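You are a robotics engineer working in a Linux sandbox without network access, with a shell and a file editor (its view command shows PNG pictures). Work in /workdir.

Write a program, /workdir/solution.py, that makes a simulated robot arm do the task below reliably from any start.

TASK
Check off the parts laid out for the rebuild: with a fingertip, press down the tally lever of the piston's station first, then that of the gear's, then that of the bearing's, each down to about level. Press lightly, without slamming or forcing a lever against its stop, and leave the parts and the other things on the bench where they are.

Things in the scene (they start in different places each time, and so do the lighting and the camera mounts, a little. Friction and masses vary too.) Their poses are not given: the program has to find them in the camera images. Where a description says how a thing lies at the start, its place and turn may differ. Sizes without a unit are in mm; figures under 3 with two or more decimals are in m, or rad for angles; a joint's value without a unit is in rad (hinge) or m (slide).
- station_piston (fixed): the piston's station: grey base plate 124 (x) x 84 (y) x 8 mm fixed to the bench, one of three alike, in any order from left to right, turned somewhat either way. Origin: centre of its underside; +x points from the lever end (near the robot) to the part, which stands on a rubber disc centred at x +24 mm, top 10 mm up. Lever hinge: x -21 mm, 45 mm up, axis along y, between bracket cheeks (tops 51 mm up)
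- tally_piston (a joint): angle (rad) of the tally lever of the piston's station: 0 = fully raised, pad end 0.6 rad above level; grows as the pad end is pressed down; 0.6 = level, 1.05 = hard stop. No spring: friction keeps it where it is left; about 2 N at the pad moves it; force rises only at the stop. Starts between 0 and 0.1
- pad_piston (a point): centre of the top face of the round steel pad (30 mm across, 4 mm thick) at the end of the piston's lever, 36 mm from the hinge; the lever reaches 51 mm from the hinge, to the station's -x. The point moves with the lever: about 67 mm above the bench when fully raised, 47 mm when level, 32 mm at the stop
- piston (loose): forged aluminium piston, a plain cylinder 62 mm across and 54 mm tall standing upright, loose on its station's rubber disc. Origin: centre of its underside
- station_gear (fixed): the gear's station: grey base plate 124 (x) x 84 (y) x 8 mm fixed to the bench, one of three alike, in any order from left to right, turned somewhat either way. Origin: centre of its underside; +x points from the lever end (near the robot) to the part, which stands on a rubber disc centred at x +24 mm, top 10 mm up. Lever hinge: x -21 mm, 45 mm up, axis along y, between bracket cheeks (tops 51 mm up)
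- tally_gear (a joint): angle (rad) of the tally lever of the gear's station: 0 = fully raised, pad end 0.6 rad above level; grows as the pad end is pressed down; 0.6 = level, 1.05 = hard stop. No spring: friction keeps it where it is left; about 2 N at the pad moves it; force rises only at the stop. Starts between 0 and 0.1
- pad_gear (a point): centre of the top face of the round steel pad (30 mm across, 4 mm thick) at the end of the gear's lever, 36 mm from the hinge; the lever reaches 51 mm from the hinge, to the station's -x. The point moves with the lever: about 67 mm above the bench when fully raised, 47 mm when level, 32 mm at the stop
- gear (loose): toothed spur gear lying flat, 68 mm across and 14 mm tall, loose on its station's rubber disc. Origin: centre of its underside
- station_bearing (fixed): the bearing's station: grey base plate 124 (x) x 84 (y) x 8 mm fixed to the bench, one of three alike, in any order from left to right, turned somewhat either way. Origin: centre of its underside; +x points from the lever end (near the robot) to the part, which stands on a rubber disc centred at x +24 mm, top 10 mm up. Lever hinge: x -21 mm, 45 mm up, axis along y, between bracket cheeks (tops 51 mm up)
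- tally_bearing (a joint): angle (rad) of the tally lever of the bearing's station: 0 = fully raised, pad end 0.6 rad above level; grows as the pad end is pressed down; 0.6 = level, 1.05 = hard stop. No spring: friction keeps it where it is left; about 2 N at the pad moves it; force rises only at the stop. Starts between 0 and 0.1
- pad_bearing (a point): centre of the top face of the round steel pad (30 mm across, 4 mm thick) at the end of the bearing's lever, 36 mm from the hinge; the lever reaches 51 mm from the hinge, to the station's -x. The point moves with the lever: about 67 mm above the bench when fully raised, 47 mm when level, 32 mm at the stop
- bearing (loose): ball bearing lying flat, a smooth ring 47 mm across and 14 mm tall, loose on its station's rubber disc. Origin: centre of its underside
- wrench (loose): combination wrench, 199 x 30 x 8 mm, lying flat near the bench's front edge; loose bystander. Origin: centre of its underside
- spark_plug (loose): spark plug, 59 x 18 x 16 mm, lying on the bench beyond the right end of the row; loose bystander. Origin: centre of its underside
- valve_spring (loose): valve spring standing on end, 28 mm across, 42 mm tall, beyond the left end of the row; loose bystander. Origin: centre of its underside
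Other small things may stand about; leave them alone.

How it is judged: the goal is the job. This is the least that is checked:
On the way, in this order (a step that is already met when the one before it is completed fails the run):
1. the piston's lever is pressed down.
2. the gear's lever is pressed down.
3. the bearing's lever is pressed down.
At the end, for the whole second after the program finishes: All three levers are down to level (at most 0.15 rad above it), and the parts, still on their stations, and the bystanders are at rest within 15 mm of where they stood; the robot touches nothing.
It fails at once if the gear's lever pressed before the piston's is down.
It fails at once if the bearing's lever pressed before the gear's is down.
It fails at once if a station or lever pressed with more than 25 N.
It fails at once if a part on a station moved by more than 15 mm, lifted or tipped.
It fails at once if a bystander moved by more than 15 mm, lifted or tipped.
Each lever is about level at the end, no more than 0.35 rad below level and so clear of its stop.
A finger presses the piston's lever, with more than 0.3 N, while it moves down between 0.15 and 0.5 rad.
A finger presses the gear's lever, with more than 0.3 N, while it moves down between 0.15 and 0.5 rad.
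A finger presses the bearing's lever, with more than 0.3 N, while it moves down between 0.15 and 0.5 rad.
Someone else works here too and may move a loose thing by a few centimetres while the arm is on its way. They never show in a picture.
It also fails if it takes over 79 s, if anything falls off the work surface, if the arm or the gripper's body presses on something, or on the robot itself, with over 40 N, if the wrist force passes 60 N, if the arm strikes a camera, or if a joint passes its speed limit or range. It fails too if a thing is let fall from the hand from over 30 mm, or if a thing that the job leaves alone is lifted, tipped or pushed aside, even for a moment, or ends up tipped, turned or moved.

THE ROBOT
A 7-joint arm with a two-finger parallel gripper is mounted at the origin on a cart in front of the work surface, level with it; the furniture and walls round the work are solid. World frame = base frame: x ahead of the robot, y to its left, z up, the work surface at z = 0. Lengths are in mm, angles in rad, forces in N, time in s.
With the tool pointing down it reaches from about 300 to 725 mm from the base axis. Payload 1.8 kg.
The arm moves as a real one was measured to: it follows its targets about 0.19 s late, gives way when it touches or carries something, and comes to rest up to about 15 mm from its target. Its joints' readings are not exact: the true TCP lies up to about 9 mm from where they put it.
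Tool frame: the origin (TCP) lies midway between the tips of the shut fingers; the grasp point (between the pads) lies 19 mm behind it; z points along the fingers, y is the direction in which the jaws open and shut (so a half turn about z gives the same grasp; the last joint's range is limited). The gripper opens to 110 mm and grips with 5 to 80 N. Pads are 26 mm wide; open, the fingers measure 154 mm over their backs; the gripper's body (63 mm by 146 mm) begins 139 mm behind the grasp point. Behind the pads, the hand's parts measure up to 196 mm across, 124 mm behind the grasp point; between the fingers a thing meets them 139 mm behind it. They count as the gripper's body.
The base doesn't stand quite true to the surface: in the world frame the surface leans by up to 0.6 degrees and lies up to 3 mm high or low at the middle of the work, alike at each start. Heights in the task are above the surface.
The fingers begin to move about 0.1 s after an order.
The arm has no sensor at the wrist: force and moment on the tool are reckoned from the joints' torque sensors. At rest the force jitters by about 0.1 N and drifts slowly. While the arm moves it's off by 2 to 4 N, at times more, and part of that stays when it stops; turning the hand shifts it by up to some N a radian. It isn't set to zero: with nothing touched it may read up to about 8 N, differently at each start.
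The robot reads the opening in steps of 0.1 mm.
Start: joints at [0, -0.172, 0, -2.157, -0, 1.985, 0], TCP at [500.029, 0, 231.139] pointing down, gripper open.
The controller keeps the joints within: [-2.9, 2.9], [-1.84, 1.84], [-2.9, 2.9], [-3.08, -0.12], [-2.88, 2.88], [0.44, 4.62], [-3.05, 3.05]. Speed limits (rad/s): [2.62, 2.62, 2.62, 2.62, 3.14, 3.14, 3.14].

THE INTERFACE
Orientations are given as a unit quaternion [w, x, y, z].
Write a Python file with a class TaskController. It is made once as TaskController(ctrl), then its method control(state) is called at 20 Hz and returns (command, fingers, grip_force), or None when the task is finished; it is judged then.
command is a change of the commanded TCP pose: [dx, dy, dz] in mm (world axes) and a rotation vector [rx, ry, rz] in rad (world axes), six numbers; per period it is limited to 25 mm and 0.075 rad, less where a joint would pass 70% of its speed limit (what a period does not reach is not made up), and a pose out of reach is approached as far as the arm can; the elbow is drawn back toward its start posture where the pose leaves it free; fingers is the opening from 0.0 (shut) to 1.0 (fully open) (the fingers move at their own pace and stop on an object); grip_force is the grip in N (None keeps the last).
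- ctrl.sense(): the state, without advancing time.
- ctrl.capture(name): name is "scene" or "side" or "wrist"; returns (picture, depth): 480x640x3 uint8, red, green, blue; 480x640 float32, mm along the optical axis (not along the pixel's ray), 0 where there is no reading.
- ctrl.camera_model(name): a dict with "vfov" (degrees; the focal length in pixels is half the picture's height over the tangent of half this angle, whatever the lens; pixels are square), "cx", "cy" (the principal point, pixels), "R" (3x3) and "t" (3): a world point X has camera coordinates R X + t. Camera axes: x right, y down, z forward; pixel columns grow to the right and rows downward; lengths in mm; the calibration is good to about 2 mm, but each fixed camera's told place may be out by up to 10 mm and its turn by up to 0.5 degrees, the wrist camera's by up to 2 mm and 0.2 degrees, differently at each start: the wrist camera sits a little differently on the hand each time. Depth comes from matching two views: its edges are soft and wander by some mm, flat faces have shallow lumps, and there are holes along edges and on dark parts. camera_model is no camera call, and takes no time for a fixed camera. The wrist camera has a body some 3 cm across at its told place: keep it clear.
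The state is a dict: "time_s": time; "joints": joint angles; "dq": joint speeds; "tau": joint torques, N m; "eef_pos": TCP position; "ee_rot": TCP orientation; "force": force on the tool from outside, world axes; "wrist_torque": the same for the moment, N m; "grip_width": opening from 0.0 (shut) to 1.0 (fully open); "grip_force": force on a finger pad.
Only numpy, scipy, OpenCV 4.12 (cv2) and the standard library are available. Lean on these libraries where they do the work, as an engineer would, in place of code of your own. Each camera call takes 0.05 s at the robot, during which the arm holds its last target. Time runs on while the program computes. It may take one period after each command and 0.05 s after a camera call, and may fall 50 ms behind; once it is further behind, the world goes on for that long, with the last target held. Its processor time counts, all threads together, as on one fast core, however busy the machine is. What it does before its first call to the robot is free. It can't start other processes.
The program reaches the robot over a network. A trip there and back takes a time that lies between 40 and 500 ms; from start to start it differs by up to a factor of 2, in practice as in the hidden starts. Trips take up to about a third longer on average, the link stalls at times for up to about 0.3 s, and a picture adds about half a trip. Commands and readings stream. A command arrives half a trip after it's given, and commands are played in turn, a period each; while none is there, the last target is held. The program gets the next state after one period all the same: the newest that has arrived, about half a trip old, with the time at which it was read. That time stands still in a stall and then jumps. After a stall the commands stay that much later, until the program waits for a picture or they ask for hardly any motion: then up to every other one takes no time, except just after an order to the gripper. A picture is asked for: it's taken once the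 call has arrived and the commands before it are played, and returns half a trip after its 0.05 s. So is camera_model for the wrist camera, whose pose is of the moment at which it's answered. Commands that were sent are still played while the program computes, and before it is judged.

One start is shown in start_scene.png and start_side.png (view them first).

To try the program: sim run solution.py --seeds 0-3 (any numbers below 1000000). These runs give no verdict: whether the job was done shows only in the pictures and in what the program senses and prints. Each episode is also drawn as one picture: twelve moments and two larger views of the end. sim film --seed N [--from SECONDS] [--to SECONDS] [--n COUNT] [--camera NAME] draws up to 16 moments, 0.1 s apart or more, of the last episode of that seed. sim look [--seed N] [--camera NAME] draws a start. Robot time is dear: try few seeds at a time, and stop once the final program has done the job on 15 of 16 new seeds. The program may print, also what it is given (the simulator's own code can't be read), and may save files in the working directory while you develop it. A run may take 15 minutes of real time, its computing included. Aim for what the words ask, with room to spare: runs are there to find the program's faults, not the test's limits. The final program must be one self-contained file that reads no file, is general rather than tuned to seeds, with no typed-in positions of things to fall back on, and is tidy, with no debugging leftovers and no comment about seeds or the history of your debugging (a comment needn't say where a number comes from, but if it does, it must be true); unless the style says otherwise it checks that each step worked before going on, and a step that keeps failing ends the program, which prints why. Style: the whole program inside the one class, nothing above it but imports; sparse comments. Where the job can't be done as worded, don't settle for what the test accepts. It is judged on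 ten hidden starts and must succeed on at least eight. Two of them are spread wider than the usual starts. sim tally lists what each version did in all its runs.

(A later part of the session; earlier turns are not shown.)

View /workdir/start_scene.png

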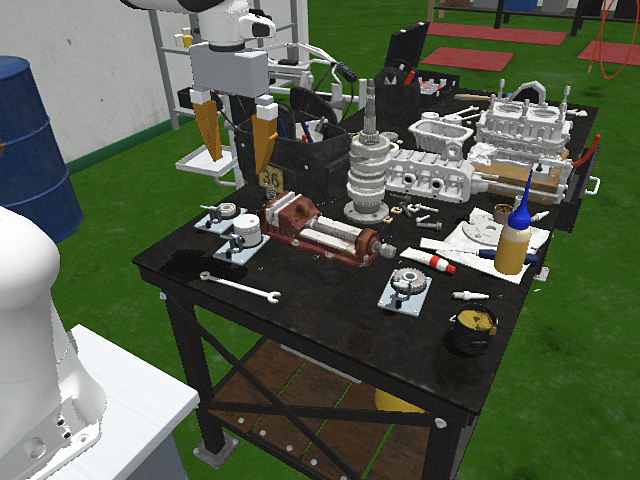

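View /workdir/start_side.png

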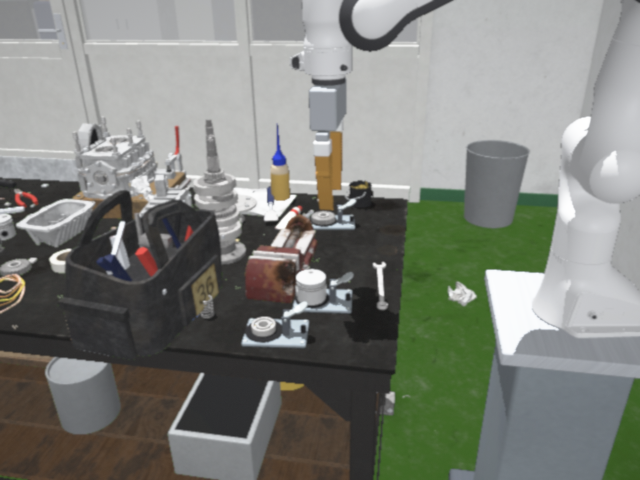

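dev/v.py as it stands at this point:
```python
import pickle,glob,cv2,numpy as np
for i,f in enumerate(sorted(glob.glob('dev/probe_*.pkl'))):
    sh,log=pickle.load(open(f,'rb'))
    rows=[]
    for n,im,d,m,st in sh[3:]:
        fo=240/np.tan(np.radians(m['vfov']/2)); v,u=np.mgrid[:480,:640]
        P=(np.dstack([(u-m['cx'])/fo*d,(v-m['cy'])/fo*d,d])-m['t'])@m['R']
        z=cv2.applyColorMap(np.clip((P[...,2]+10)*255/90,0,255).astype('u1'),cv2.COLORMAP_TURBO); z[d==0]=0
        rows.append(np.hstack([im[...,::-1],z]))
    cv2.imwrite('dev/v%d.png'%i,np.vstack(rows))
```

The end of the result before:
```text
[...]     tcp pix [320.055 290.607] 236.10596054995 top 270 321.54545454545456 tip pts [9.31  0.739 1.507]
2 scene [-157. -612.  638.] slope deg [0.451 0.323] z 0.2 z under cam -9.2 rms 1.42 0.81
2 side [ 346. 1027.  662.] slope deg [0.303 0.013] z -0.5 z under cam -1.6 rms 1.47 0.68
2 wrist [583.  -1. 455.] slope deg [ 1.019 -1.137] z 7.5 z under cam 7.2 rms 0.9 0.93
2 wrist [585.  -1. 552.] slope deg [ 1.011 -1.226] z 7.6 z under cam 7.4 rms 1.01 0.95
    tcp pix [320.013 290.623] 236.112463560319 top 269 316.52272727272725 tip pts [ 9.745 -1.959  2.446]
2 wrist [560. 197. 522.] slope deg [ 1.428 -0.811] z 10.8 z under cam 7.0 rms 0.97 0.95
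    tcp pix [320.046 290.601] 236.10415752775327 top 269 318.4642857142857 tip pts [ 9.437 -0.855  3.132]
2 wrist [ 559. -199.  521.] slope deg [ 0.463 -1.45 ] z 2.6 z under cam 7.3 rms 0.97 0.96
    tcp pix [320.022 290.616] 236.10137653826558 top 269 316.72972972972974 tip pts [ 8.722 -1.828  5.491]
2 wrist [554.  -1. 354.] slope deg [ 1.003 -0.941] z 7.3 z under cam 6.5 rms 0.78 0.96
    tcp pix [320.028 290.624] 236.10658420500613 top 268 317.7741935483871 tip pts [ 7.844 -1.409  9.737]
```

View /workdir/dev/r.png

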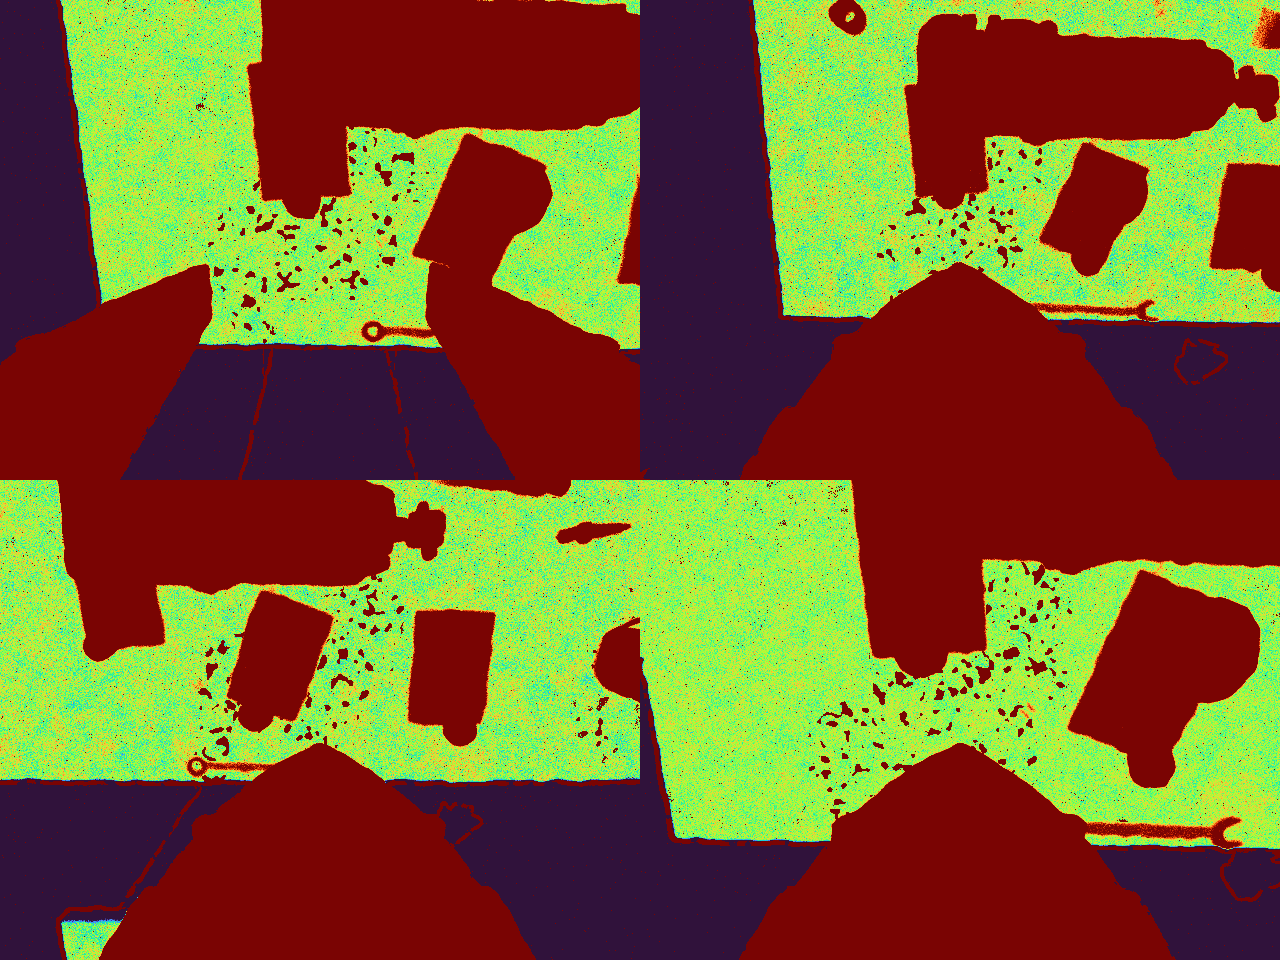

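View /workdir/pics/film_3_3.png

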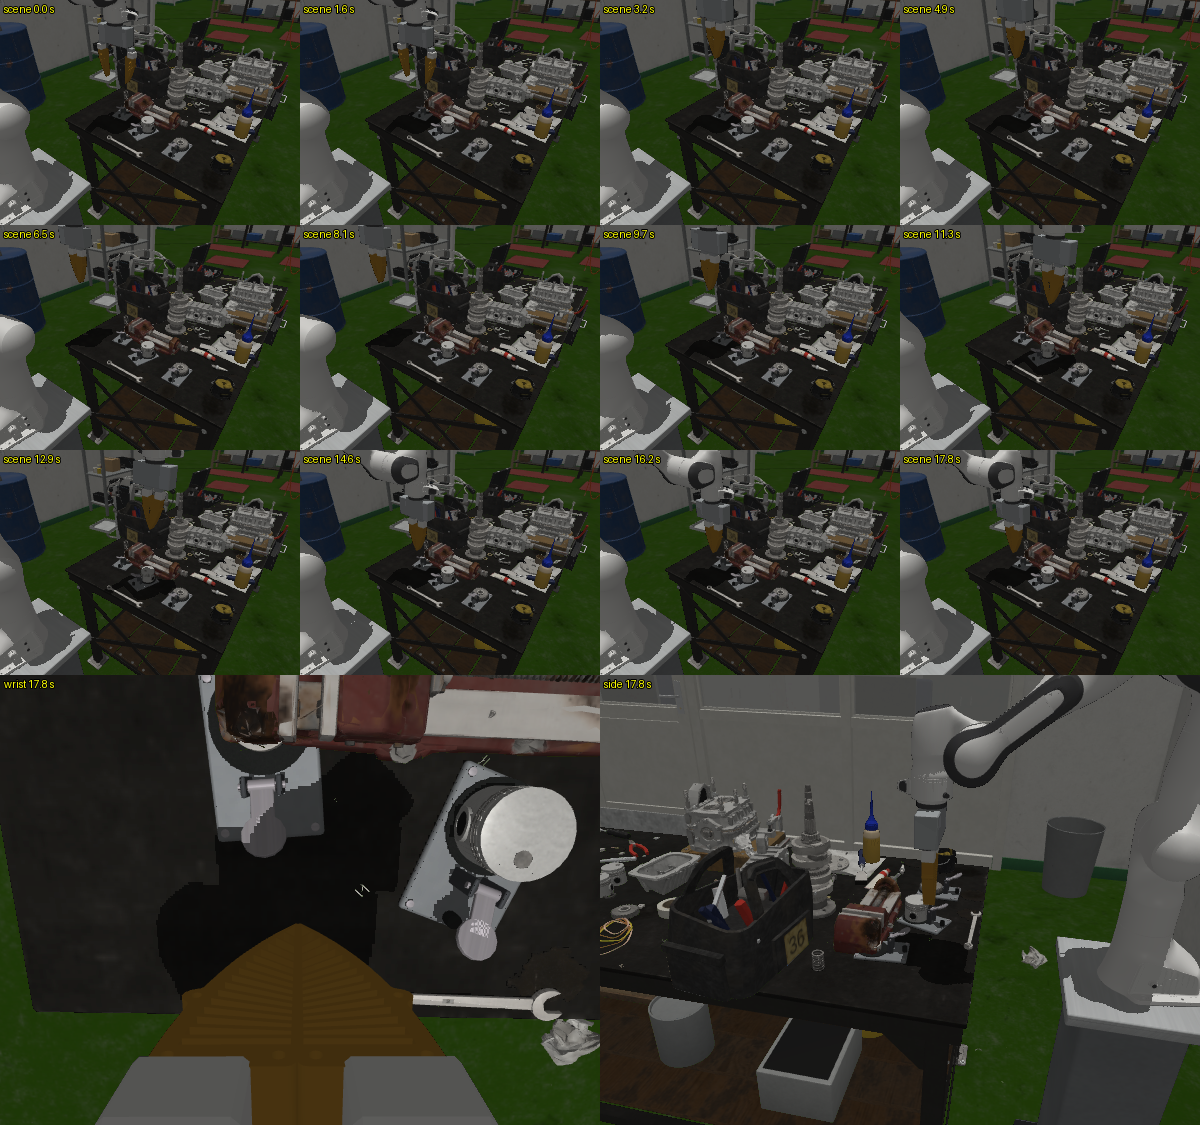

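```bash
cd /workdir && for s in $(seq 10 39); do sim look --seed $s --camera wrist; done > dev/looks.txt; python3 - <<'E'
import cv2,numpy as np
f=[l.split()[-1] for l in open('dev/looks.txt')]
ims=[cv2.resize(cv2.imread(x)[:380],(400,238),interpolation=cv2.INTER_AREA) for x in f]
for i,m in enumerate(ims): cv2.putText(m,str(10+i),(5,20),0,.7,(0,255,255),2)
cv2.imwrite('dev/m.png',np.vstack([np.hstack(ims[i:i+5]) for i in range(0,30,5)]))
import pickle,glob
sh,log=pickle.load(open(sorted(glob.glob('dev/probe_*.pkl'))[0],'rb'))
np.set_printoptions(precision=1,suppress=True)
for s in log[-72::2]: print(round(s['time_s'],2),s['eef_pos'],s['force'])
E
```

View /workdir/dev/m.png

```text
11.18 [ 475.  -196.4  298.9] [1.5 0.4 0. ]
11.28 [ 475.2 -197.8  298.9] [ 1.   0.5 -0.6]
11.38 [ 475.5 -197.8  299. ] [ 0.9  0.7 -0.6]
11.48 [ 475.7 -197.4  299.2] [ 0.2  0.6 -1.3]
11.57 [ 475.8 -197.3  299.3] [ 0.3  0.7 -1.1]
11.68 [ 475.7 -197.5  299.4] [ 0.3  0.6 -1.3]
12.57 [ 474.9 -199.3  299.4] [ 1.   0.9 -1.1]
12.68 [ 474.9 -199.3  299.4] [ 1.   0.8 -1.3]
12.79 [ 474.9 -199.3  299.4] [ 0.9  0.9 -1. ]
12.88 [ 474.9 -199.3  299.4] [ 0.9  1.  -1.2]
12.97 [ 474.9 -199.3  299.4] [ 0.8  0.8 -1.4]
13.08 [ 475.1 -198.9  299.3] [ 0.5  0.8 -1.2]
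13.2 [ 475.8 -196.9  298.6] [ 1.  -0.3  0.1]
13.28 [ 476.8 -193.9  296.6] [ 0.8 -1.2  0.3]
13.39 [ 478.5 -187.6  290.8] [ 1.6 -0.8  0.2]
13.49 [ 480.2 -179.4  282.1] [ 1.8 -0.9  1.1]
13.58 [ 481.7 -170.1  272. ] [ 1.7 -1.2 -1. ]
13.69 [ 482.7 -157.1  258.5] [ 1.5 -1.1  1.8]
13.8 [ 482.9 -142.3  244.6] [1.1 0.1 1.8]
13.88 [ 482.5 -129.8  233.7] [ 1.4 -0.4  1.1]
14.0 [ 481.7 -111.   218.3] [ 2.  -0.3  0.7]
14.07 [481.  -98.7 208.3] [1.  1.  0.3]
14.19 [479.7 -79.9 192.9] [ 2.5 -1.3  1.3]
14.29 [478.1 -64.6 180.4] [ 2.3 -0.2 -0.4]
14.39 [476.1 -50.5 169.2] [ 1.7 -1.9  0.6]
14.49 [474.  -37.9 159.6] [ 0.4  1.2 -0.6]
14.6 [471.9 -26.4 150.9] [ 0.2  0.2 -0. ]
14.68 [470.8 -19.8 145.8] [ 0.9  1.1 -0.1]
14.79 [469.6 -11.9 139.2] [ 0.8 -1.2 -0.4]
14.89 [469.   -7.7 135.2] [0.9 0.1 0.3]
14.98 [468.7  -5.8 133.1] [ 0.4 -0.3  0.3]
15.07 [468.7  -5.3 132.6] [ 0.3 -1.3  0. ]
15.2 [468.9  -5.3 132.6] [ 0.5 -1.3  0.4]
15.26 [468.9  -5.3 132.6] [ 0.4 -1.1  0.5]
15.38 [468.9  -5.2 132.6] [ 0.5 -1.2  0.5]
15.49 [468.9  -4.9 132.6] [ 0.6 -1.4 -0.1]
```

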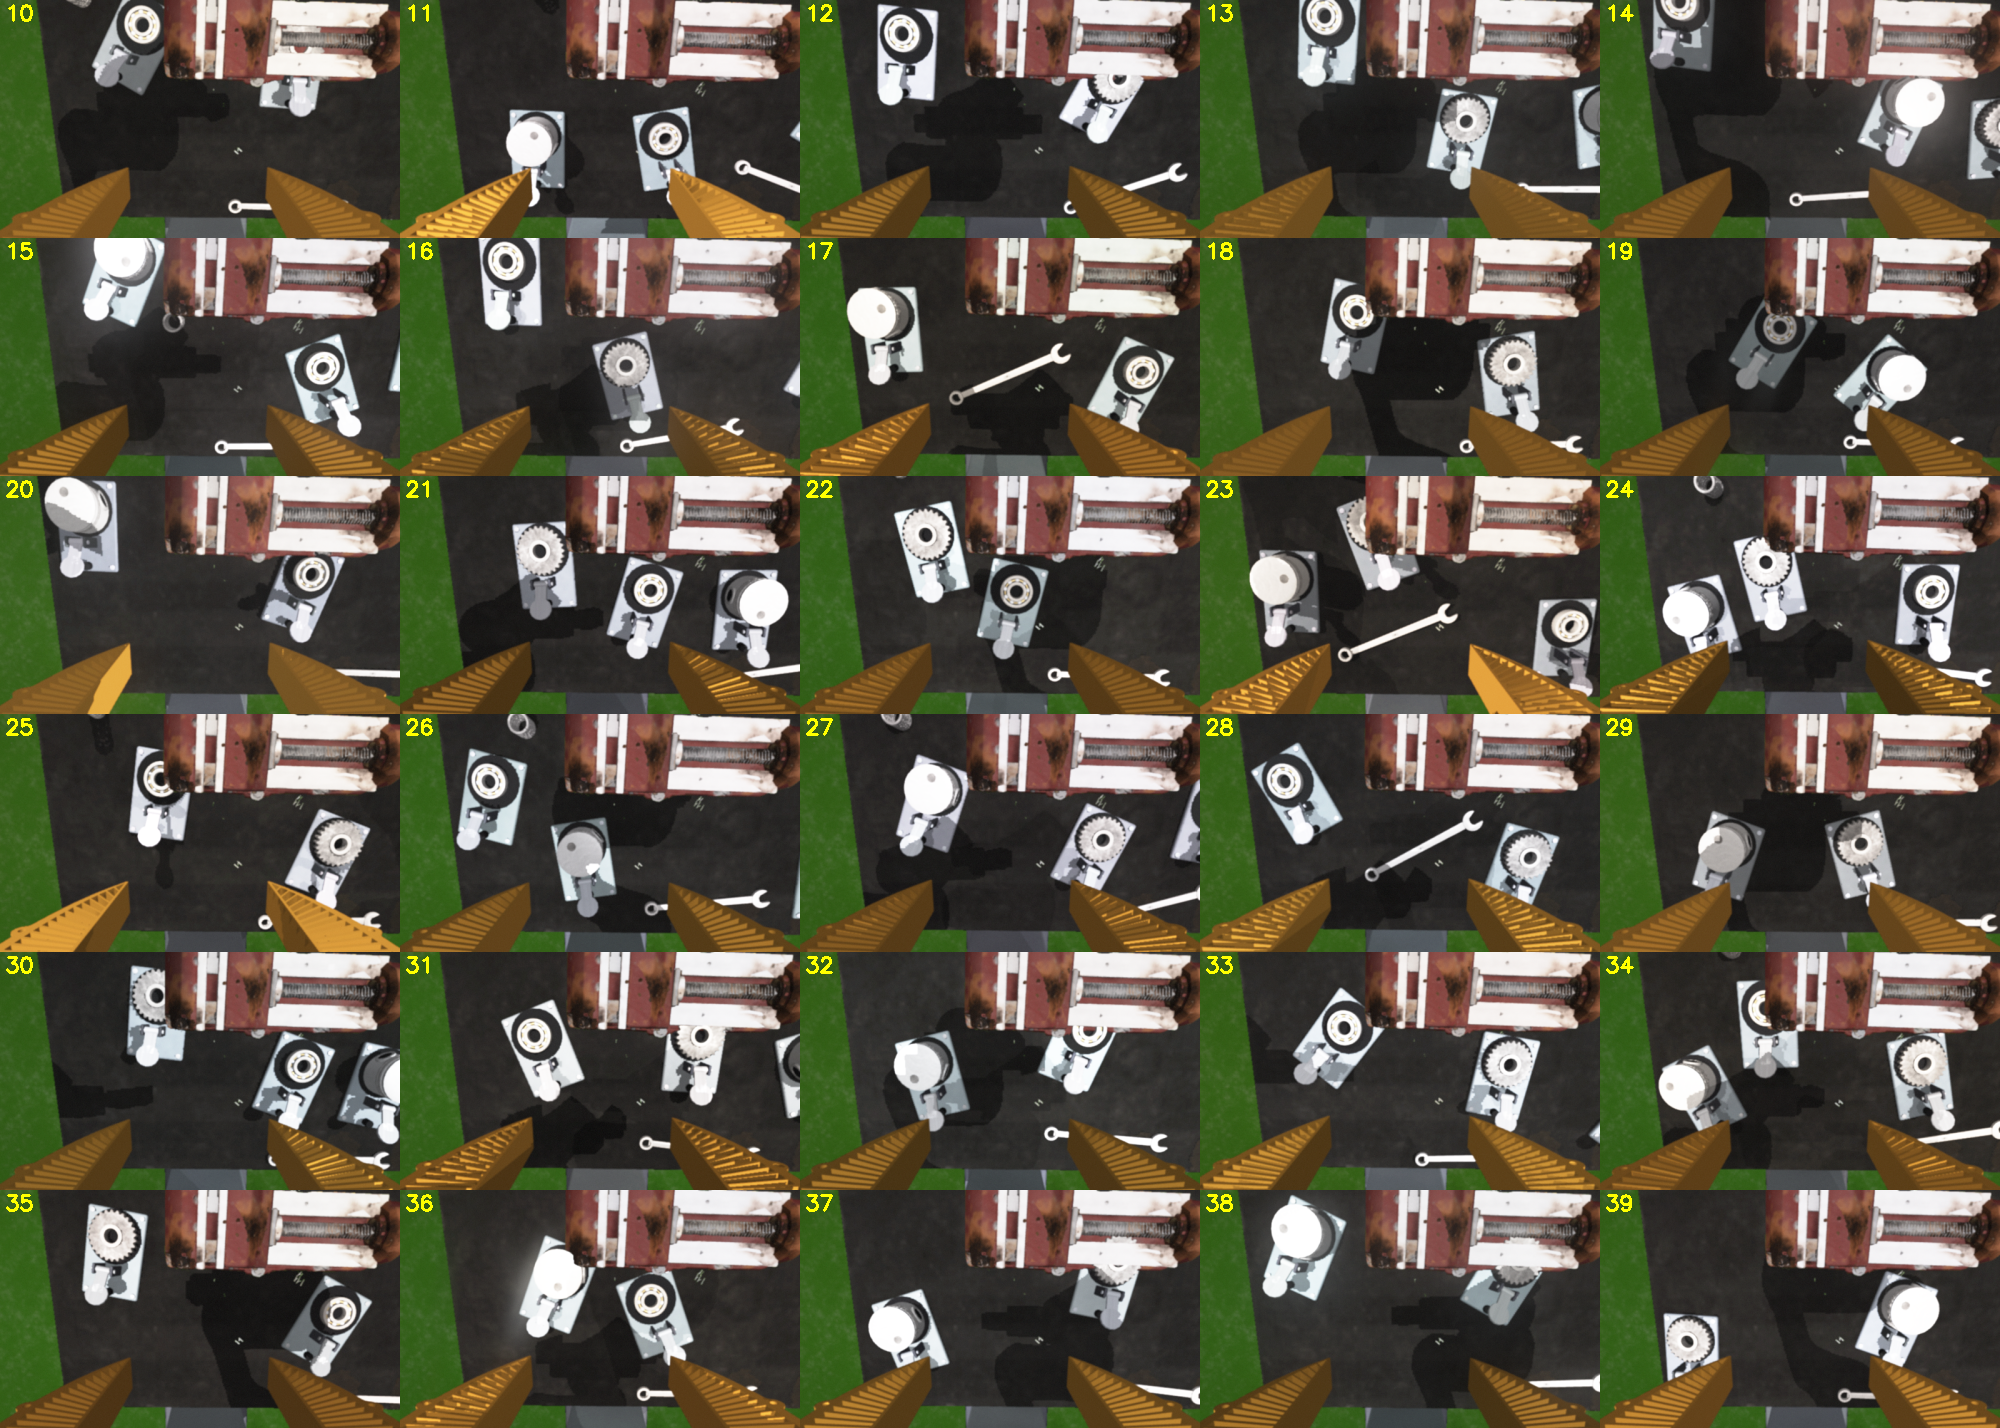

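```bash
cd /workdir && cat > dev/o.py <<'E'
import pickle,glob,cv2,numpy as np
np.set_printoptions(precision=0,suppress=True,linewidth=250)
sh,log=pickle.load(open(sorted(glob.glob('dev/probe_*.pkl'))[0],'rb'))
n,im,d,m,st=sh[-1]
fo=240/np.tan(np.radians(m['vfov']/2)); v,u=np.mgrid[:480,:640]
P=(np.dstack([(u-m['cx'])/fo*d,(v-m['cy'])/fo*d,d])-m['t'])@m['R']
h=P[...,2]-(np.radians(1)*(P[...,0]-500)-np.radians(.913)*P[...,1]+8.1)
k=(d>245)
H=np.full((300,400),-9.);i=((660-P[k,0])).astype(int);j=((120-P[k,1])).astype(int);ok=(i>=0)&(i<300)&(j>=0)&(j<400)
np.maximum.at(H,(i[ok],j[ok]),h[k][ok])
z=cv2.applyColorMap(np.clip((H+10)*255/110,0,255).astype('u1'),cv2.COLORMAP_TURBO)
cv2.imwrite('dev/o.png',np.vstack([cv2.resize(z,None,fx=3,fy=3,interpolation=0),cv2.resize(im[60:360,220:620,::-1],None,fx=3,fy=3)]))
print(H.max());print(H[114:184:2,72:122:2].round().astype(int))
E
python3 dev/o.py
```

View /workdir/dev/o.png

```text
132.86775238497046
[[ 9  9  9 12 17 -9 39 39 27 41 51 52 51 51 51 52 52 18 13 12 10  8  8  9  8]
 [ 8  9  8  9 11 15 10 -9 -9 41 49 54 53 54 53 53 54  9  9  9  8  9  8  8  8]
 [ 8  9  9  8  8  8  9 -9 -9 -9 52 54 54 54 54 55 53  8  7  8 10  9  8 10  7]
 [ 9  9  9  9  7  7 11 -9 -9 42 53 54 56 55 55 55 56  9  7  6  9  8  7  8  8]
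 [ 8  9  8  9  9  8 12 18 28 44 56 56 56 56 57 55 57 10  8  8  9  9  7  7 10]
 [ 7  8  8  8  6  8 12 20 33 44 57 58 58 58 58 58 57 15  9  8  9  8 10  7  8]
 [ 7  8  8  8  8  8 12 21 32 45 57 59 59 60 60 59 60 56 10  9  8  8  9  8  7]
 [ 9  7  8  9  8  9 11 18 -9 48 58 60 61 59 61 60 60 60 61  8  9  8  7  7  7]
 [ 8  7  8  7  9  8 10 22 47 61 60 61 62 62 61 62 61 60 62 62  9  8  8  9  9]
 [ 9  9  9  9  9  8 22 44 59 62 62 62 61 63 62 63 63 62 62 64 60  8  8  8  8]
 [ 8  9  9  9  9 14 -9 52 62 63 63 62 64 63 64 64 63 65 64 64 65  9  9  8  8]
 [ 9  8 10  9 10 26 37 60 65 65 65 64 64 66 64 65 64 65 64 65 64 59  7 10  9]
 [ 7  8 10 10 -9 -9 -9 59 65 65 65 65 66 67 66 66 65 65 66 66 67 61  7  8  8]
 [ 9  8  8 12 20 -9 48 62 67 65 67 67 67 67 67 67 67 68 68 66 69 61  8  7  8]
 [10  8  8 14 -9 -9 53 60 67 66 67 67 69 67 68 67 67 69 69 68 69 54  8  8  8]
 [ 9  9  9 -9 -9 40 50 58 65 68 70 69 69 68 69 69 69 70 70 70 68 22  5  5  4]
 [ 9  8  9 -9 -9 37 -9 56 62 68 71 70 71 70 70 70 71 71 72 66 59 27  1  2  2]
 [ 6  5 -9 -9 -9 33 40 51 59 -9 66 70 71 71 72 71 73 70 65 -9 49 21  0  0  1]
 [ 2  0  3 -9 -9 -9 -9 -9 -9 -9 -9 66 67 -9 70 71 69 62 55 -9 34  7  1  0  0]
 [ 0  0 -9 -9 15 22 32 -9 -9 49 -9 -9 57 -9 -9 64 -9 -9 -9 -9 19  4  0 -2  0]
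 [-1  1  1  4 13 17 23 -9 35 -9 -9 -9 -9 -9 53 -9 -9 -9 -9 -9 -9  0  0  0  0]
 [ 1  0  0  1  6 13 -9 -9 -9 33 -9 -9 -9 -9 -9 -9 -9 -9 -9 -9  2  1  0  1  0]
 [ 0  1  0  0  2  6 -9 15 20 -9 -9 -9 -9 30 -9 -9 -9 -9 -9 -9  1  1  1  0 -9]
 [ 1  0  0  0  1  3  4  9 14 -9 -9 -9 -9 -9 -9 -9 -9 -9 -9 -9  1  0  0  0 -9]
 [-1  0 -9 -9 -9  0  0  3  5 -9 -9 -9 -9 -9 11  2 -9  0  0  1  2  1  0  0  0]
 [-1  0 -9 -9 -9 -9 -1  1  1 -9 -9 -9 -9  4  0  0  1  0  0  1  1  0  0  0  0]
 [ 0  1 -1 -9 -9  0  1  1  0 -1 -2  0  1  0  2  0 -1  1  1  1  0  0  1  0  0]
 [-1 -1  0 -9 -9  1  1  0 -9 -1  0  0 -9 -1  1  1  0  0  0 -9  2 -1 -1  1 -1]
 [-9  0  1 -9 -9 -9 -9 -9 -9 -1  1  0  0  2  0  1  1  1  0  0  1  0 -1  1  0]
 [-1 -1  0  0  0  2  1  0  0  0  0  0  0  0  0  1  1  1 -1  0  1  0 -9  1  0]
 [-1  0  0  0  1  1 -1  0  1  0 -1  0  0 -1  1 -1  1  1 -9 -9  0  0 -9 -9 -9]
 [ 0  1 -1  0  1  1  0 -1 -1  1  0  1 -1  0  0  1  0  1 -9 -9  0  0  0 -9 -9]
 [ 0  0  0  0 -1  2  0  1  1  1  1  0  0 -1  0  0  2  0 -9 -9  0 -1  1 -9  1]
 [ 0  1 -1  0  0  0  0  0  1  1  1  0 -9  0  0  1  0 -9 -9 -9  0  0  0  0  1]
 [ 0  0  0  0  0  0  0 -1  2  0  0  0  1  0  1  1  1  0  0 -1 -2  0  1  0  0]]
```

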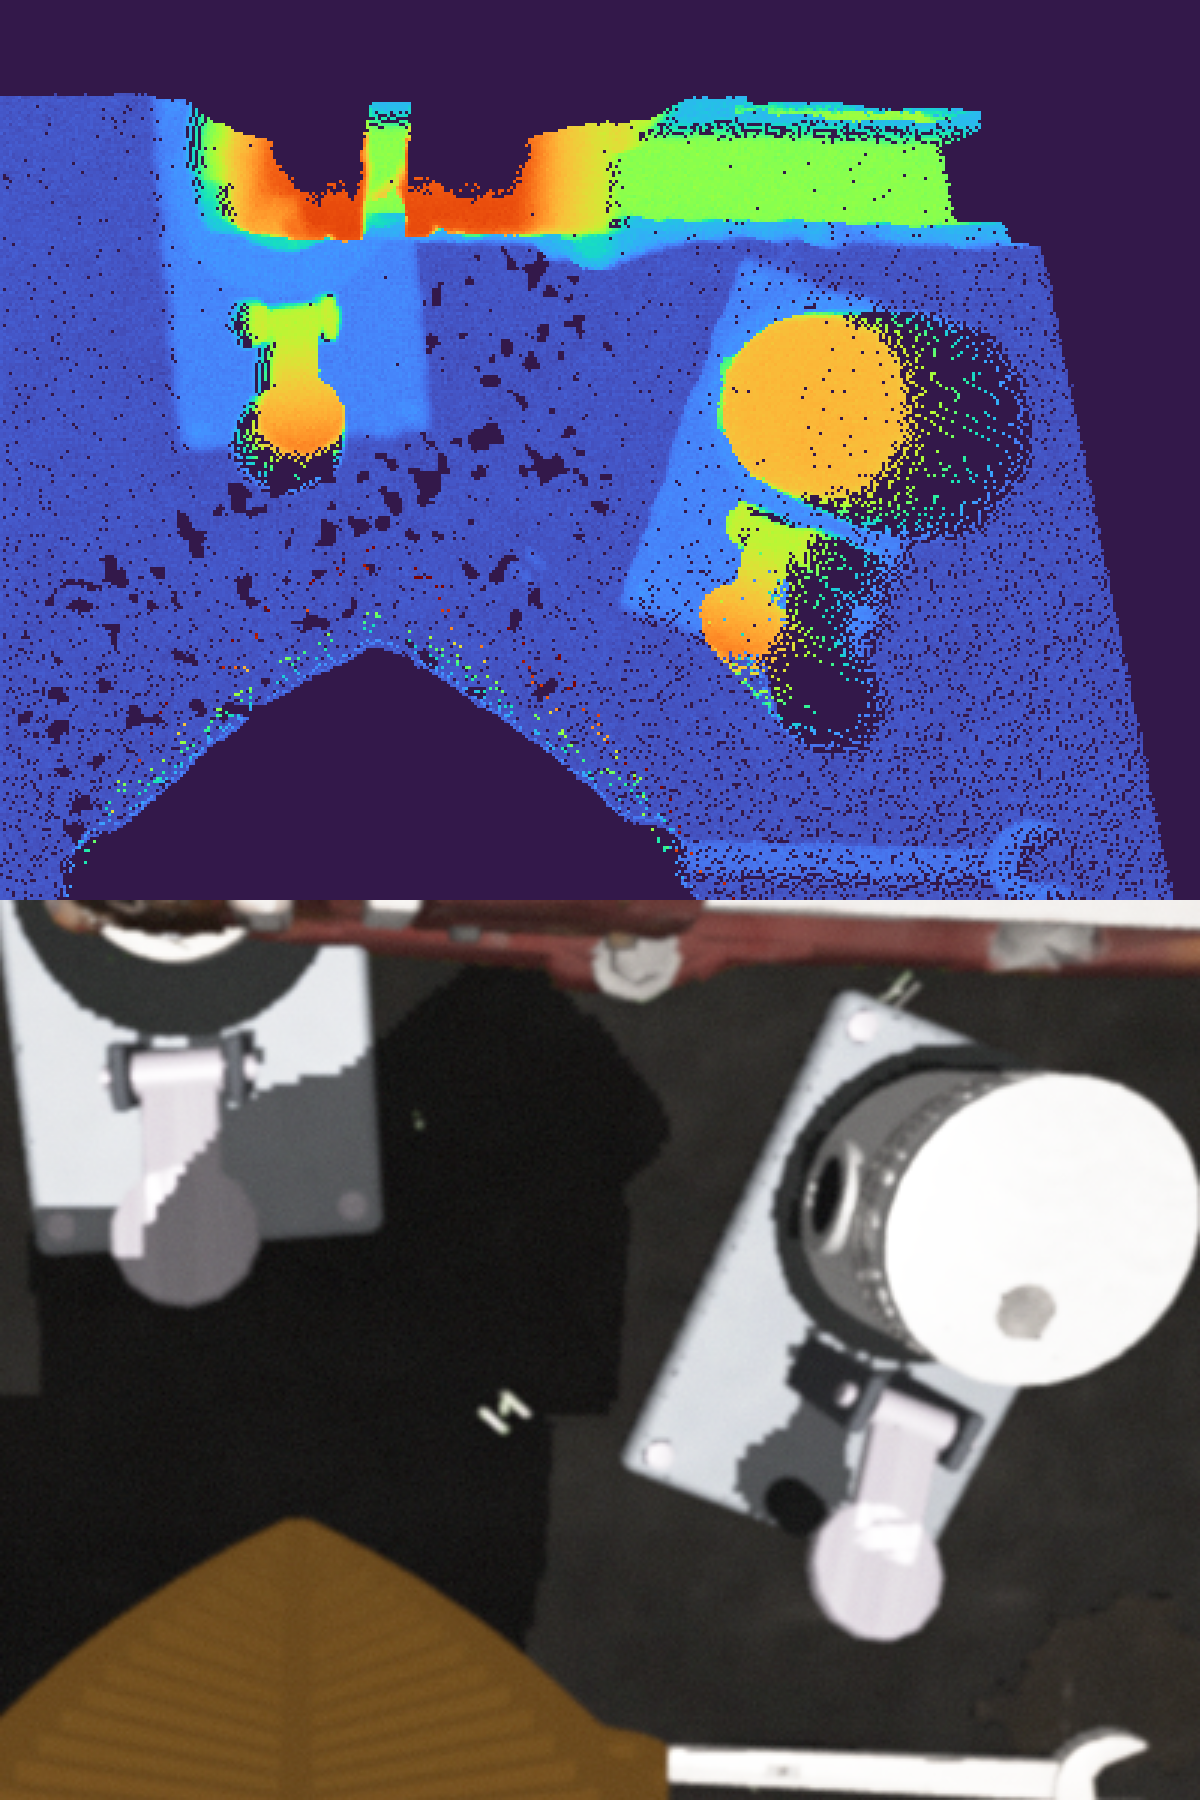

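```bash
cd /workdir && cat > solution.py <<'E'
import itertools
from types import SimpleNamespace

import cv2
import numpy as np
from scipy.spatial.transform import Rotation


class TaskController:
    """Finds the stations in wrist depth pictures and presses their levers level with the shut fingertips.

    Lengths in mm, angles in rad. A station's pose is (x, y, yaw); heights are above the bench.
    """

    class Failure(Exception):
        pass

    PARTS = {"piston": (31.0, 64.0), "gear": (34.0, 24.0), "bearing": (23.5, 24.0)}  # radius, top; in pressing order
    DISC_X, DISC_TOP, PLATE_TOP = 24.0, 10.0, 8.0
    HINGE_X, HINGE_Z, PAD_AT, PAD_RADIUS, PAD_FACE = -21.0, 45.0, 36.0, 15.0, 2.0
    RAISED, LEVEL = 0.05, 0.6
    DOWN_RANGE = (0.53, 0.92)
    BANDS = np.array([-6.0, 4.0, 14.0, 41.0, 50.0, 57.0, 64.0, 77.0, 200.0])

    SURVEY = [(470.0, 100.0, 320.0), (470.0, -100.0, 320.0), (470.0, -300.0, 320.0)]
    SURVEY_MORE = [(500.0, -400.0, 360.0), (520.0, -200.0, 360.0), (520.0, 0.0, 360.0), (500.0, 200.0, 360.0)]
    HOVER = (-75.0, 0.0, 140.0)  # station frame; the fingers leave the lever in view from here
    MIN_SCORE, MIN_MARGIN = 0.3, 150.0
    TRAVEL_SPEED, APPROACH_SPEED, PRESS_SPEED = 220.0, 70.0, 18.0
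    MAX_FORCE, DEADLINE, PERIOD = 11.0, 75.0, 0.05

    def __init__(self, ctrl):
        self.ctrl = ctrl
        self.rng = np.random.default_rng(0)
        self.survey_templates = self._templates(np.radians(np.arange(-60, 61, 5)), self.RAISED, 3.0)
        self.fingers = 1.0
        self.state = self.target = None
        self.yaw = 0.0
        self.steps = self._run()

    def control(self, state):
        self.state = state
        return next(self.steps, None)

    # ---- the job ----

    def _run(self):
        self.target = np.array(self.state["eef_pos"], float)
        try:
            stations = yield from self._survey()
            self.fingers = 0.0
            for name in self.PARTS:
                yield from self._check_off(name, stations[name])
            print("all three levers are down")
        except self.Failure as why:
            print(f"stopped: {why}")
            if self.target[2] < self.HOVER[2] - 20:
                yield from self._move([*self.target[:2], self.HOVER[2]], self.APPROACH_SPEED)

    def _survey(self):
        sightings, stations = [], None
        for count, place in enumerate(self.SURVEY + self.SURVEY_MORE, 1):
            yield from self._move(place, self.TRAVEL_SPEED)
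            view = yield from self._look()
            sightings += self._sight_stations(view)
            stations = self._identify(sightings)
            if stations and count >= len(self.SURVEY):
                return stations
        raise self.Failure("could not find three stations and tell their parts apart")

    def _check_off(self, name, pose):
        # Come down only over the lever, behind which the bench is low.
        hover = np.r_[self._on_bench(pose, self.HOVER), self.HOVER[2]]
        yield from self._move(hover, self.TRAVEL_SPEED, pose[2])
        view, pose = yield from self._locate(name, pose, self.RAISED)
        angle = self._lever_angle(view, pose)
        aim = self.LEVEL + 0.03
        for _ in range(3):
            yield from self._press(view, pose, angle, aim)
            view = yield from self._look()
            angle = self._lever_angle(view, pose)
            print(f"{name}: lever at {angle:.2f} rad")
            if angle > self.DOWN_RANGE[1]:
                raise self.Failure(f"the {name}'s lever went too far down")
            if angle >= self.DOWN_RANGE[0]:
                return
            if angle > 0.25:
                aim += min(self.LEVEL - angle, 0.15)
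            view, pose = yield from self._locate(name, pose, angle)
        raise self.Failure(f"the {name}'s lever does not go down to level")

    def _locate(self, name, guess, angle):
        templates = self._templates(guess[2] + np.radians(np.arange(-12, 13, 2)), angle, 1.5)
        for _ in range(3):
            view = yield from self._look()
            found = self._match(view, templates, guess[:2], (25, 25))
            if found:
                return view, found[0][1]
        raise self.Failure(f"cannot make out the {name}'s lever from close by")

    def _press(self, view, pose, angle, aim):
        def tip(lever_angle):
            # The fingertip's edge rides on the pad's outer rim, so that it need not slide.
            x, z = self._on_lever(self.PAD_AT + self.PAD_RADIUS, lever_angle)
            return self._to_world(view, pose, (x + 6.0, 0.0, z))

        start = angle - 0.25
        yield from self._move(tip(start) + self.target - self.state["eef_pos"], self.APPROACH_SPEED, pose[2], True)
        yield from self._home_in(tip(start))
        if np.linalg.norm(self.state["eef_pos"] - tip(start)) > 6.0:
            raise self.Failure("the fingertip does not come to rest over the pad")
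        arc = np.array([tip(a) for a in start + (aim - start) * self._ease(51.0 * (aim - start) / self.PRESS_SPEED)])
        force = np.array(self.state["force"])
        yield from self._follow(self.target + arc - tip(start), force=force)
        for _ in range(4):
            yield from self._rest(force)
            short = self.state["eef_pos"][2] - tip(aim)[2]
            if short < 1.0:
                break
            yield from self._move(self.target - [0, 0, min(short, 4.0)], self.PRESS_SPEED, guarded=True)
        lift = self._to_world(view, pose, self.HOVER) - self.state["eef_pos"]
        yield from self._move(self.target + lift, 1.5 * self.APPROACH_SPEED)

    # ---- motion ----

    def _ease(self, seconds):
        count = max(int(np.ceil(seconds / self.PERIOD)), 3)
        return (1 - np.cos(np.linspace(0, np.pi, count + 1)[1:])) / 2

    def _follow(self, points, yaws=None, force=None):
        for point, yaw in zip(points, itertools.repeat(self.yaw) if yaws is None else yaws):
            if force is not None and np.linalg.norm(self.state["force"] - force) > self.MAX_FORCE:
                raise self.Failure("the fingers met more resistance than a lever gives")
            command = np.r_[point - self.target, 0.0, 0.0, yaw - self.yaw]
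            self.target, self.yaw = point, yaw
            yield command, self.fingers, 20.0

    def _move(self, goal, speed, yaw=None, guarded=False):
        step, turn = np.asarray(goal) - self.target, 0.0 if yaw is None else yaw - self.yaw
        distance = np.linalg.norm(step)
        share = self._ease(max(distance / speed, np.sqrt(distance / 200.0), abs(turn) / 0.7))
        force = np.array(self.state["force"]) if guarded else None
        yield from self._follow(self.target + np.outer(share, step), self.yaw + share * turn, force)

    def _rest(self, force=None):
        if self.state["time_s"] > self.DEADLINE:
            raise self.Failure("out of time")
        yield from self._follow([self.target] * 6, force=force)
        self.ctrl.camera_model("wrist")  # answered only once the commands sent have been played
        for _ in range(10):
            yield from self._follow([self.target], force=force)
            if np.abs(self.state["dq"]).max() < 0.01:
                return

    def _home_in(self, goal):
        for _ in range(4):
            yield from self._rest()
            error = goal - self.state["eef_pos"]
            if np.linalg.norm(error) < 2.5:
                return
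            yield from self._move(self.target + error, self.APPROACH_SPEED, guarded=True)
        yield from self._rest()

    # ---- geometry ----

    def _on_lever(self, reach, angle):
        """Station x and height of the point of the lever's top face that lies `reach` from the hinge."""
        sin, cos = np.sin(self.LEVEL - angle), np.cos(self.LEVEL - angle)
        return self.HINGE_X - reach * cos + self.PAD_FACE * sin, self.HINGE_Z + reach * sin + self.PAD_FACE * cos

    @staticmethod
    def _turn(yaw):
        return Rotation.from_euler("z", yaw).as_matrix()[:2, :2]

    def _on_bench(self, pose, point):
        return pose[:2] + self._turn(pose[2]) @ point[:2]

    def _to_world(self, view, pose, point):
        xy = self._on_bench(pose, point)
        return np.r_[xy, view.plane @ np.r_[xy, 1.0]] + point[2] * view.normal

    # ---- vision ----

    def _look(self):
        yield from self._rest()
        for _ in range(3):
            _, depth = self.ctrl.capture("wrist")
            view = self._level_view(depth, self.ctrl.camera_model("wrist"))
            if view:
                return view
        raise self.Failure("the wrist camera does not show the bench")

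    def _level_view(self, depth, camera):
        """The picture's points as places on the bench and heights above it, the bench being fitted anew."""
        depth = cv2.medianBlur(depth, 3)
        rows, columns = np.nonzero(depth > 255.0)  # anything nearer is the hand
        focal = depth.shape[0] / 2 / np.tan(np.radians(camera["vfov"]) / 2)
        rays = np.c_[(columns - camera["cx"]) / focal, (rows - camera["cy"]) / focal, np.ones(len(rows))]
        points = (rays * depth[rows, columns, None] - camera["t"]) @ np.asarray(camera["R"])
        points = points[points[:, 2] > -40.0]
        low = points[points[:, 2] < 35.0][::25]
        if len(low) < 300:
            return None
        basis = np.c_[low[:, :2], np.ones(len(low))]
        triples = self.rng.integers(len(low), size=(150, 3))
        planes = (np.linalg.pinv(basis[triples]) @ low[triples, 2:])[..., 0]
        plane = planes[(np.abs(planes @ basis.T - low[:, 2]) < 1.5).sum(1).argmax()]
        for _ in range(3):
            near = np.abs(basis @ plane - low[:, 2]) < 2.0
            plane = np.linalg.lstsq(basis[near], low[near, 2], rcond=None)[0]
        normal = np.r_[-plane[:2], 1.0] / np.hypot(1.0, np.hypot(*plane[:2]))
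        height = points @ normal - plane[2] * normal[2]
        return SimpleNamespace(xy=points[:, :2] - np.outer(height, normal[:2]), height=height, plane=plane,
                               normal=normal, eye=-np.asarray(camera["t"]) @ np.asarray(camera["R"]))

    @staticmethod
    def _height_map(xy, height, cell, half):
        """Highest point in each cell of a grid that reaches `half` cells from the origin; -inf where unseen."""
        grid = np.full(2 * np.asarray(half) + 1, -np.inf)
        index = np.rint(xy / cell).astype(int) + half
        inside = ((index >= 0) & (index < grid.shape)).all(1)
        np.maximum.at(grid, tuple(index[inside].T), height[inside])
        return grid

    def _templates(self, yaws, angle, cell):
        """For each yaw and height band: how much a cell of that height speaks for a station, summing to 1 at best."""
        half = int(90 / cell)
        grid = np.moveaxis(np.mgrid[-half:half + 1, -half:half + 1], 0, -1) * cell
        lower, upper = self.BANDS[:-1, None, None], self.BANDS[1:, None, None]
        kernels = []
        for yaw in yaws:
            x, y = np.moveaxis(grid @ self._turn(yaw), -1, 0)
            reach = (self._on_lever(0.0, angle)[0] - x) / np.cos(self.LEVEL - angle)
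            from_pad = np.hypot(reach - self.PAD_AT, y)
            cheeks = (np.abs(x - self.HINGE_X) < 7) & (np.abs(y) < 15)
            lever = (from_pad < self.PAD_RADIUS) | cheeks | ((reach > 0) & (reach < self.PAD_AT) & (np.abs(y) < 8))
            beside = ~lever & (x < self.HINGE_X - 7) & ((from_pad < 27) | ((np.abs(y) < 22) & (reach < self.PAD_AT)))
            on_plate = (np.abs(x) < 62) & (np.abs(y) < 42)
            plate = on_plate & ~lever & (np.hypot(x - self.DISC_X, y) > 36)
            border = ~on_plate & ~lever & (np.abs(x) < 72) & (np.abs(y) < 52)
            top = np.where(cheeks, 51.0, self._on_lever(reach, angle)[1])
            expected = np.select([lever, on_plate], [top, self.PLATE_TOP], 0.0)
            fits = (expected > lower - 3) & (expected < upper + 3)
            # Seeing past a surface rules it out, whereas something higher may merely be covering it.
            support = np.where(fits, 1.0, np.where(upper < expected, -1.5, 0.0))
            kernel = 5.0 * lever * np.where(fits, 1.0, -1.0) + (plate | border) * support
            kernel -= 3.0 * beside * (lower > 40)
            kernels.append((kernel / kernel.max(0).sum()).astype(np.float32))
        return SimpleNamespace(yaws=yaws, kernels=kernels, cell=cell, half=half)

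    def _match(self, view, templates, centre, extent):
        """(score, pose) of each station whose origin lies within `extent` of `centre`, best first."""
        cell, half = templates.cell, (np.array(extent) / templates.cell).astype(int)
        heights = self._height_map(view.xy - centre, view.height, cell, half + templates.half)
        bands = [((heights >= a) & (heights < b)).astype(np.float32) for a, b in zip(self.BANDS, self.BANDS[1:])]
        scores = np.array([sum(cv2.matchTemplate(band, weights, cv2.TM_CCORR) for band, weights in zip(bands, kernel))
                           for kernel in templates.kernels])
        rows, columns = np.indices(scores.shape[1:])
        found = []
        while scores.max() > self.MIN_SCORE:
            turn, row, column = np.unravel_index(scores.argmax(), scores.shape)
            found.append((scores.max(), np.r_[centre + ([row, column] - half) * cell, templates.yaws[turn]]))
            scores[:, np.hypot(rows - row, columns - column) * cell < 70] = 0.0
        return found

    def _sight_stations(self, view):
        found = self._match(view, self.survey_templates, view.eye[:2] - [50.0, 0.0], (170, 300))
        return [SimpleNamespace(score=score, pose=pose, parts=self._part_evidence(view, pose)) for score, pose in found]

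    def _part_evidence(self, view, pose):
        """For each part, the area in mm^2 that speaks for it standing on this station, less that against."""
        cell, half, slack = 2.0, 18, 15
        local = (view.xy - pose[:2]) @ self._turn(pose[2]) - [self.DISC_X, 0.0]
        heights = self._height_map(local, view.height, cell, (half + slack,) * 2)
        radii = np.hypot(*np.mgrid[-half:half + 1, -half:half + 1]) * cell
        shift = np.hypot(*np.mgrid[-slack:slack + 1, -slack:slack + 1]) * cell
        evidence = []
        for radius, top in self.PARTS.values():
            part, around = (radii > 12) & (radii < radius - 2), (radii > radius + 2) & (radii < 36)
            on_part = np.select([np.abs(heights - top) < 4.5, np.isfinite(heights) & (heights < top)], [1, -1], 0)
            on_disc = np.select([np.abs(heights - self.DISC_TOP) < 4.5, np.abs(heights - top) < 4.5], [1, -1], 0)
            area = sum(cv2.matchTemplate(votes.astype(np.float32), mask.astype(np.float32), cv2.TM_CCORR)
                       for votes, mask in ((on_part, part), (on_disc, around))) * cell ** 2
            evidence.append((area - 30.0 * np.maximum(shift - 4.0, 0.0)).max())
        return np.array(evidence)

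    def _identify(self, sightings):
        """The pose of each part's station, or None while in doubt. A covered part follows from the other two."""
        groups = []
        for sighting in sorted(sightings, key=lambda s: -s.score):
            group = next((g for g in groups if np.linalg.norm(g[0].pose[:2] - sighting.pose[:2]) < 70), None)
            if group is None:
                groups.append([sighting])
            elif np.linalg.norm(group[0].pose[:2] - sighting.pose[:2]) < 15:
                group.append(sighting)
        if len(groups) < 3:
            return None
        evidence = np.array([np.mean([s.parts for s in group], axis=0) for group in groups[:3]])
        ranked = sorted(((evidence[order, range(3)].sum(), order) for order in itertools.permutations(range(3))),
                        reverse=True)
        if ranked[0][0] - ranked[1][0] < self.MIN_MARGIN:
            return None
        return {name: groups[i][0].pose for name, i in zip(self.PARTS, ranked[0][1])}

    def _lever_angle(self, view, pose):
        x, y = ((view.xy - pose[:2]) @ self._turn(pose[2])).T
        out, up = self.HINGE_X - x, view.height - self.HINGE_Z
        reach = np.hypot(out, up)
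        pad = (np.hypot(reach - self.PAD_AT, y) < 9) & (out > 20) & (view.height > 25)
        if pad.sum() < 40:
            raise self.Failure("cannot see a lever's pad")
        return self.LEVEL - np.median(np.arctan2(up[pad], out[pad]) - np.arcsin(self.PAD_FACE / reach[pad]))
E
cat > dev/t.py <<'E'
import sys,pickle,glob,time,numpy as np
sys.path.insert(0,'/workdir')
from solution import TaskController as T
np.set_printoptions(precision=2,suppress=True,linewidth=200)
c=T(None); c.MIN_SCORE=.12
for f in sorted(glob.glob('dev/probe_*.pkl')):
    sh,log=pickle.load(open(f,'rb')); S=[]
    print(f)
    for n,im,d,m,st in sh[2:]:
        t=time.process_time(); v=c._level_view(d,m); t1=time.process_time(); s=c._sight_stations(v); print(' view',v.eye,round(t1-t,2),round(time.process_time()-t1,2))
        for a in s: print('    %.2f'%a.score,a.pose,a.parts)
        S+=s
    r=c._identify(S); print(r)
    for k,g in r.items():
        t=time.process_time(); tp=c._templates(g[2]+np.radians(np.arange(-12,13,2)),.05,1.5); f=c._match(v,tp,g[:2],(25,25)); print(k,f,time.process_time()-t)
        if f and f[0][0]>.5: print(c._lever_angle(v,f[0][1]))
E
python3 dev/t.py
```

```text
dev/probe_223197.pkl
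 view [582.8  -0.5 454.5] 0.11 0.46
    0.68 [574.8   20.5    0.09] [-60.33 -95.11 988.  ]
    0.45 [ 502.8  -150.5    -0.35] [2476.      4.    634.06]
    0.15 [ 622.8  -114.5    -1.05] [-2208.     109.84   -48.  ]
    0.15 [ 430.8 -138.5    0. ] [-575.32 -516.    575.67]
 view [584.89  -0.5  552.34] 0.07 0.46
    0.70 [ 501.89 -153.5    -0.35] [2468.      4.    548.61]
    0.65 [573.89  14.5    0.09] [-157.94 -120.97  882.26]
    0.17 [ 621.89 -117.5    -1.05] [-2204.      93.84   -42.16]
    0.13 [ 651.89 -294.5     0.17] [-1788.   -1356.79  -754.16]
 view [559.51 196.78 521.54] 0.03 0.42
    0.66 [578.51  19.78   0.09] [ 144.    -35.39 1032.  ]
 view [ 559.41 -198.79  521.35] 0.07 0.46
    0.78 [ 494.41 -153.79   -0.35] [2420.     40.    448.59]
    0.76 [ 482.41 -342.79    0.  ] [-1912.  2644.   372.]
    0.61 [569.41  14.21   0.09] [ -19.41 -169.94  652.  ]
    0.15 [ 614.41 -120.79   -1.05] [-2184.06   132.     -78.16]
 view [554.25  -1.22 354.25] 0.07 0.45
    0.70 [573.25  22.78   0.09] [-105.74  -24.    928.  ]
    0.65 [ 501.25 -145.22   -0.35] [2500.      8.    676.61]
    0.22 [ 621.25 -109.22   -1.05] [-546.04   72.    -38.16]
{'piston': array([ 494.41, -153.79,   -0.35]), 'gear': array([ 482.41, -342.79,    0.  ]), 'bearing': array([573.25,  22.78,   0.09])}
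piston [(np.float32(0.6871404), array([ 501.91, -146.29,   -0.35]))] 0.12302354199999987
0.06162315537232277
gear [] 0.11833209600000005
bearing [(np.float32(0.6951623), array([573.25,  22.78,   0.09]))] 0.11647760299999987
0.06215897162314443
dev/probe_223198.pkl
 view [582.8  -0.5 454.5] 0.08 0.45
    0.70 [577.8  119.5   -0.52] [2453.84    8.    528.89]
    0.60 [ 556.8  -129.5    -0.61] [-1960.    1508.     822.29]
    0.13 [ 673.8  -207.5     0.61] [-457.74 -256.    -96.  ]
    0.12 [ 625.8  -111.5    -0.87] [-2044.56    36.     -76.  ]
 view [584.87  -0.5  552.23] 0.05 0.44
    0.71 [576.87 116.5   -0.52] [2425.84   16.    532.61]
    0.59 [ 555.87 -132.5    -0.61] [-1928.    1536.     958.29]
    0.15 [ 624.87 -114.5    -0.87] [-2078.97   100.     -48.  ]
 view [559.51 196.76 521.54] 0.03 0.42
    0.74 [581.51 118.76  -0.52] [2444.      4.    598.26]
    0.20 [ 569.51 -103.24   -0.09] [-1077.67   125.84   117.84]
 view [ 559.4  -198.77  521.34] 0.07 0.44
    0.77 [ 518.4  -387.77    0.09] [-1620.   -60.  2740.]
    0.64 [ 554.4  -132.77   -0.61] [-1920.    1496.    1065.44]
 view [554.24  -1.24 354.24] 0.07 0.43
    0.62 [ 558.24 -124.24   -0.61] [-2006.16  1576.     625.44]
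    0.61 [576.24 124.76  -0.52] [2204.    4.  584.]
    0.21 [ 627.24 -106.24   -0.87] [-218.56  116.    -28.  ]
{'piston': array([581.51, 118.76,  -0.52]), 'gear': array([ 554.4 , -132.77,   -0.61]), 'bearing': array([ 518.4 , -387.77,    0.09])}
piston [(np.float32(0.6529792), array([575.51, 124.76,  -0.52]))] 0.12747878899999954
0.0665740336374595
gear [(np.float32(0.65239525), array([ 557.4 , -123.77,   -0.61]))] 0.1308353319999993
0.03232136271309671
bearing [] 0.12342499099999937
dev/probe_223200.pkl
 view [582.8  -0.5 454.5] 0.04 0.44
    0.76 [481.8 -18.5   0. ] [2432.      8.    451.67]
    0.75 [607.8  134.5   -0.17] [-1620.   -60.  2748.]
    0.41 [ 433.8  -291.5    -0.26] [-792.39 1308.    992.61]
    0.16 [ 622.8  -114.5    -1.05] [-2196.      17.84   -96.  ]
 view [584.89  -0.5  552.35] 0.06 0.46
    0.74 [606.89 128.5   -0.26] [-1628.    -4.  2752.]
    0.72 [ 429.89 -297.5    -0.35] [-1908.    2684.     204.53]
    0.53 [483.89 -21.5    0.  ] [2388.     24.    534.29]
    0.17 [ 621.89 -117.5    -1.05] [-2204.     109.84   -48.  ]
    0.14 [ 639.89 -297.5    -1.05] [-1340.14 -1363.7   -346.16]
    0.14 [411.89 -18.5    0.  ] [-678.42 -765.71  556.  ]
 view [559.52 196.79 521.54] 0.03 0.42
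    0.76 [611.52 136.79  -0.17] [-1632.  -232.  2768.]
    0.65 [485.52 -16.21   0.  ] [2500.      4.    624.89]
 view [ 559.41 -198.79  521.35] 0.04 0.44
    0.74 [ 425.41 -297.79   -0.26] [-1920.    2680.     411.67]
    0.67 [476.41 -21.79   0.  ] [2472.      0.    583.67]
    0.17 [ 614.41 -120.79   -1.05] [-2189.67    88.     -72.  ]
    0.14 [ 356.41 -279.79   -0.26] [ -518.99 -1014.16   823.67]
 view [554.25  -1.22 354.25] 0.08 0.48
    0.54 [606.25 136.78  -0.26] [-532.33  299.67 1337.84]
    0.39 [480.25 -13.22   0.  ] [2424.     12.    404.59]
    0.24 [ 618.25 -109.22   -1.05] [-588.  140.   44.]
    0.16 [ 435.25 -286.22   -0.17] [0. 0. 0.]
    0.13 [408.25 -13.22   0.  ] [-297.94 -294.16  577.84]
{'piston': array([481.8, -18.5,   0. ]), 'gear': array([ 425.41, -297.79,   -0.26]), 'bearing': array([611.52, 136.79,  -0.17])}
piston [(np.float32(0.48613307), array([481.8 , -12.5 ,   0.03]))] 0.12425448399999972
gear [(np.float32(0.14479151), array([ 435.91, -287.29,   -0.23]))] 0.12271294099999963
bearing [(np.float32(0.6106157), array([605.52, 138.29,  -0.21]))] 0.12445098399999921
0.009580632241455334
```

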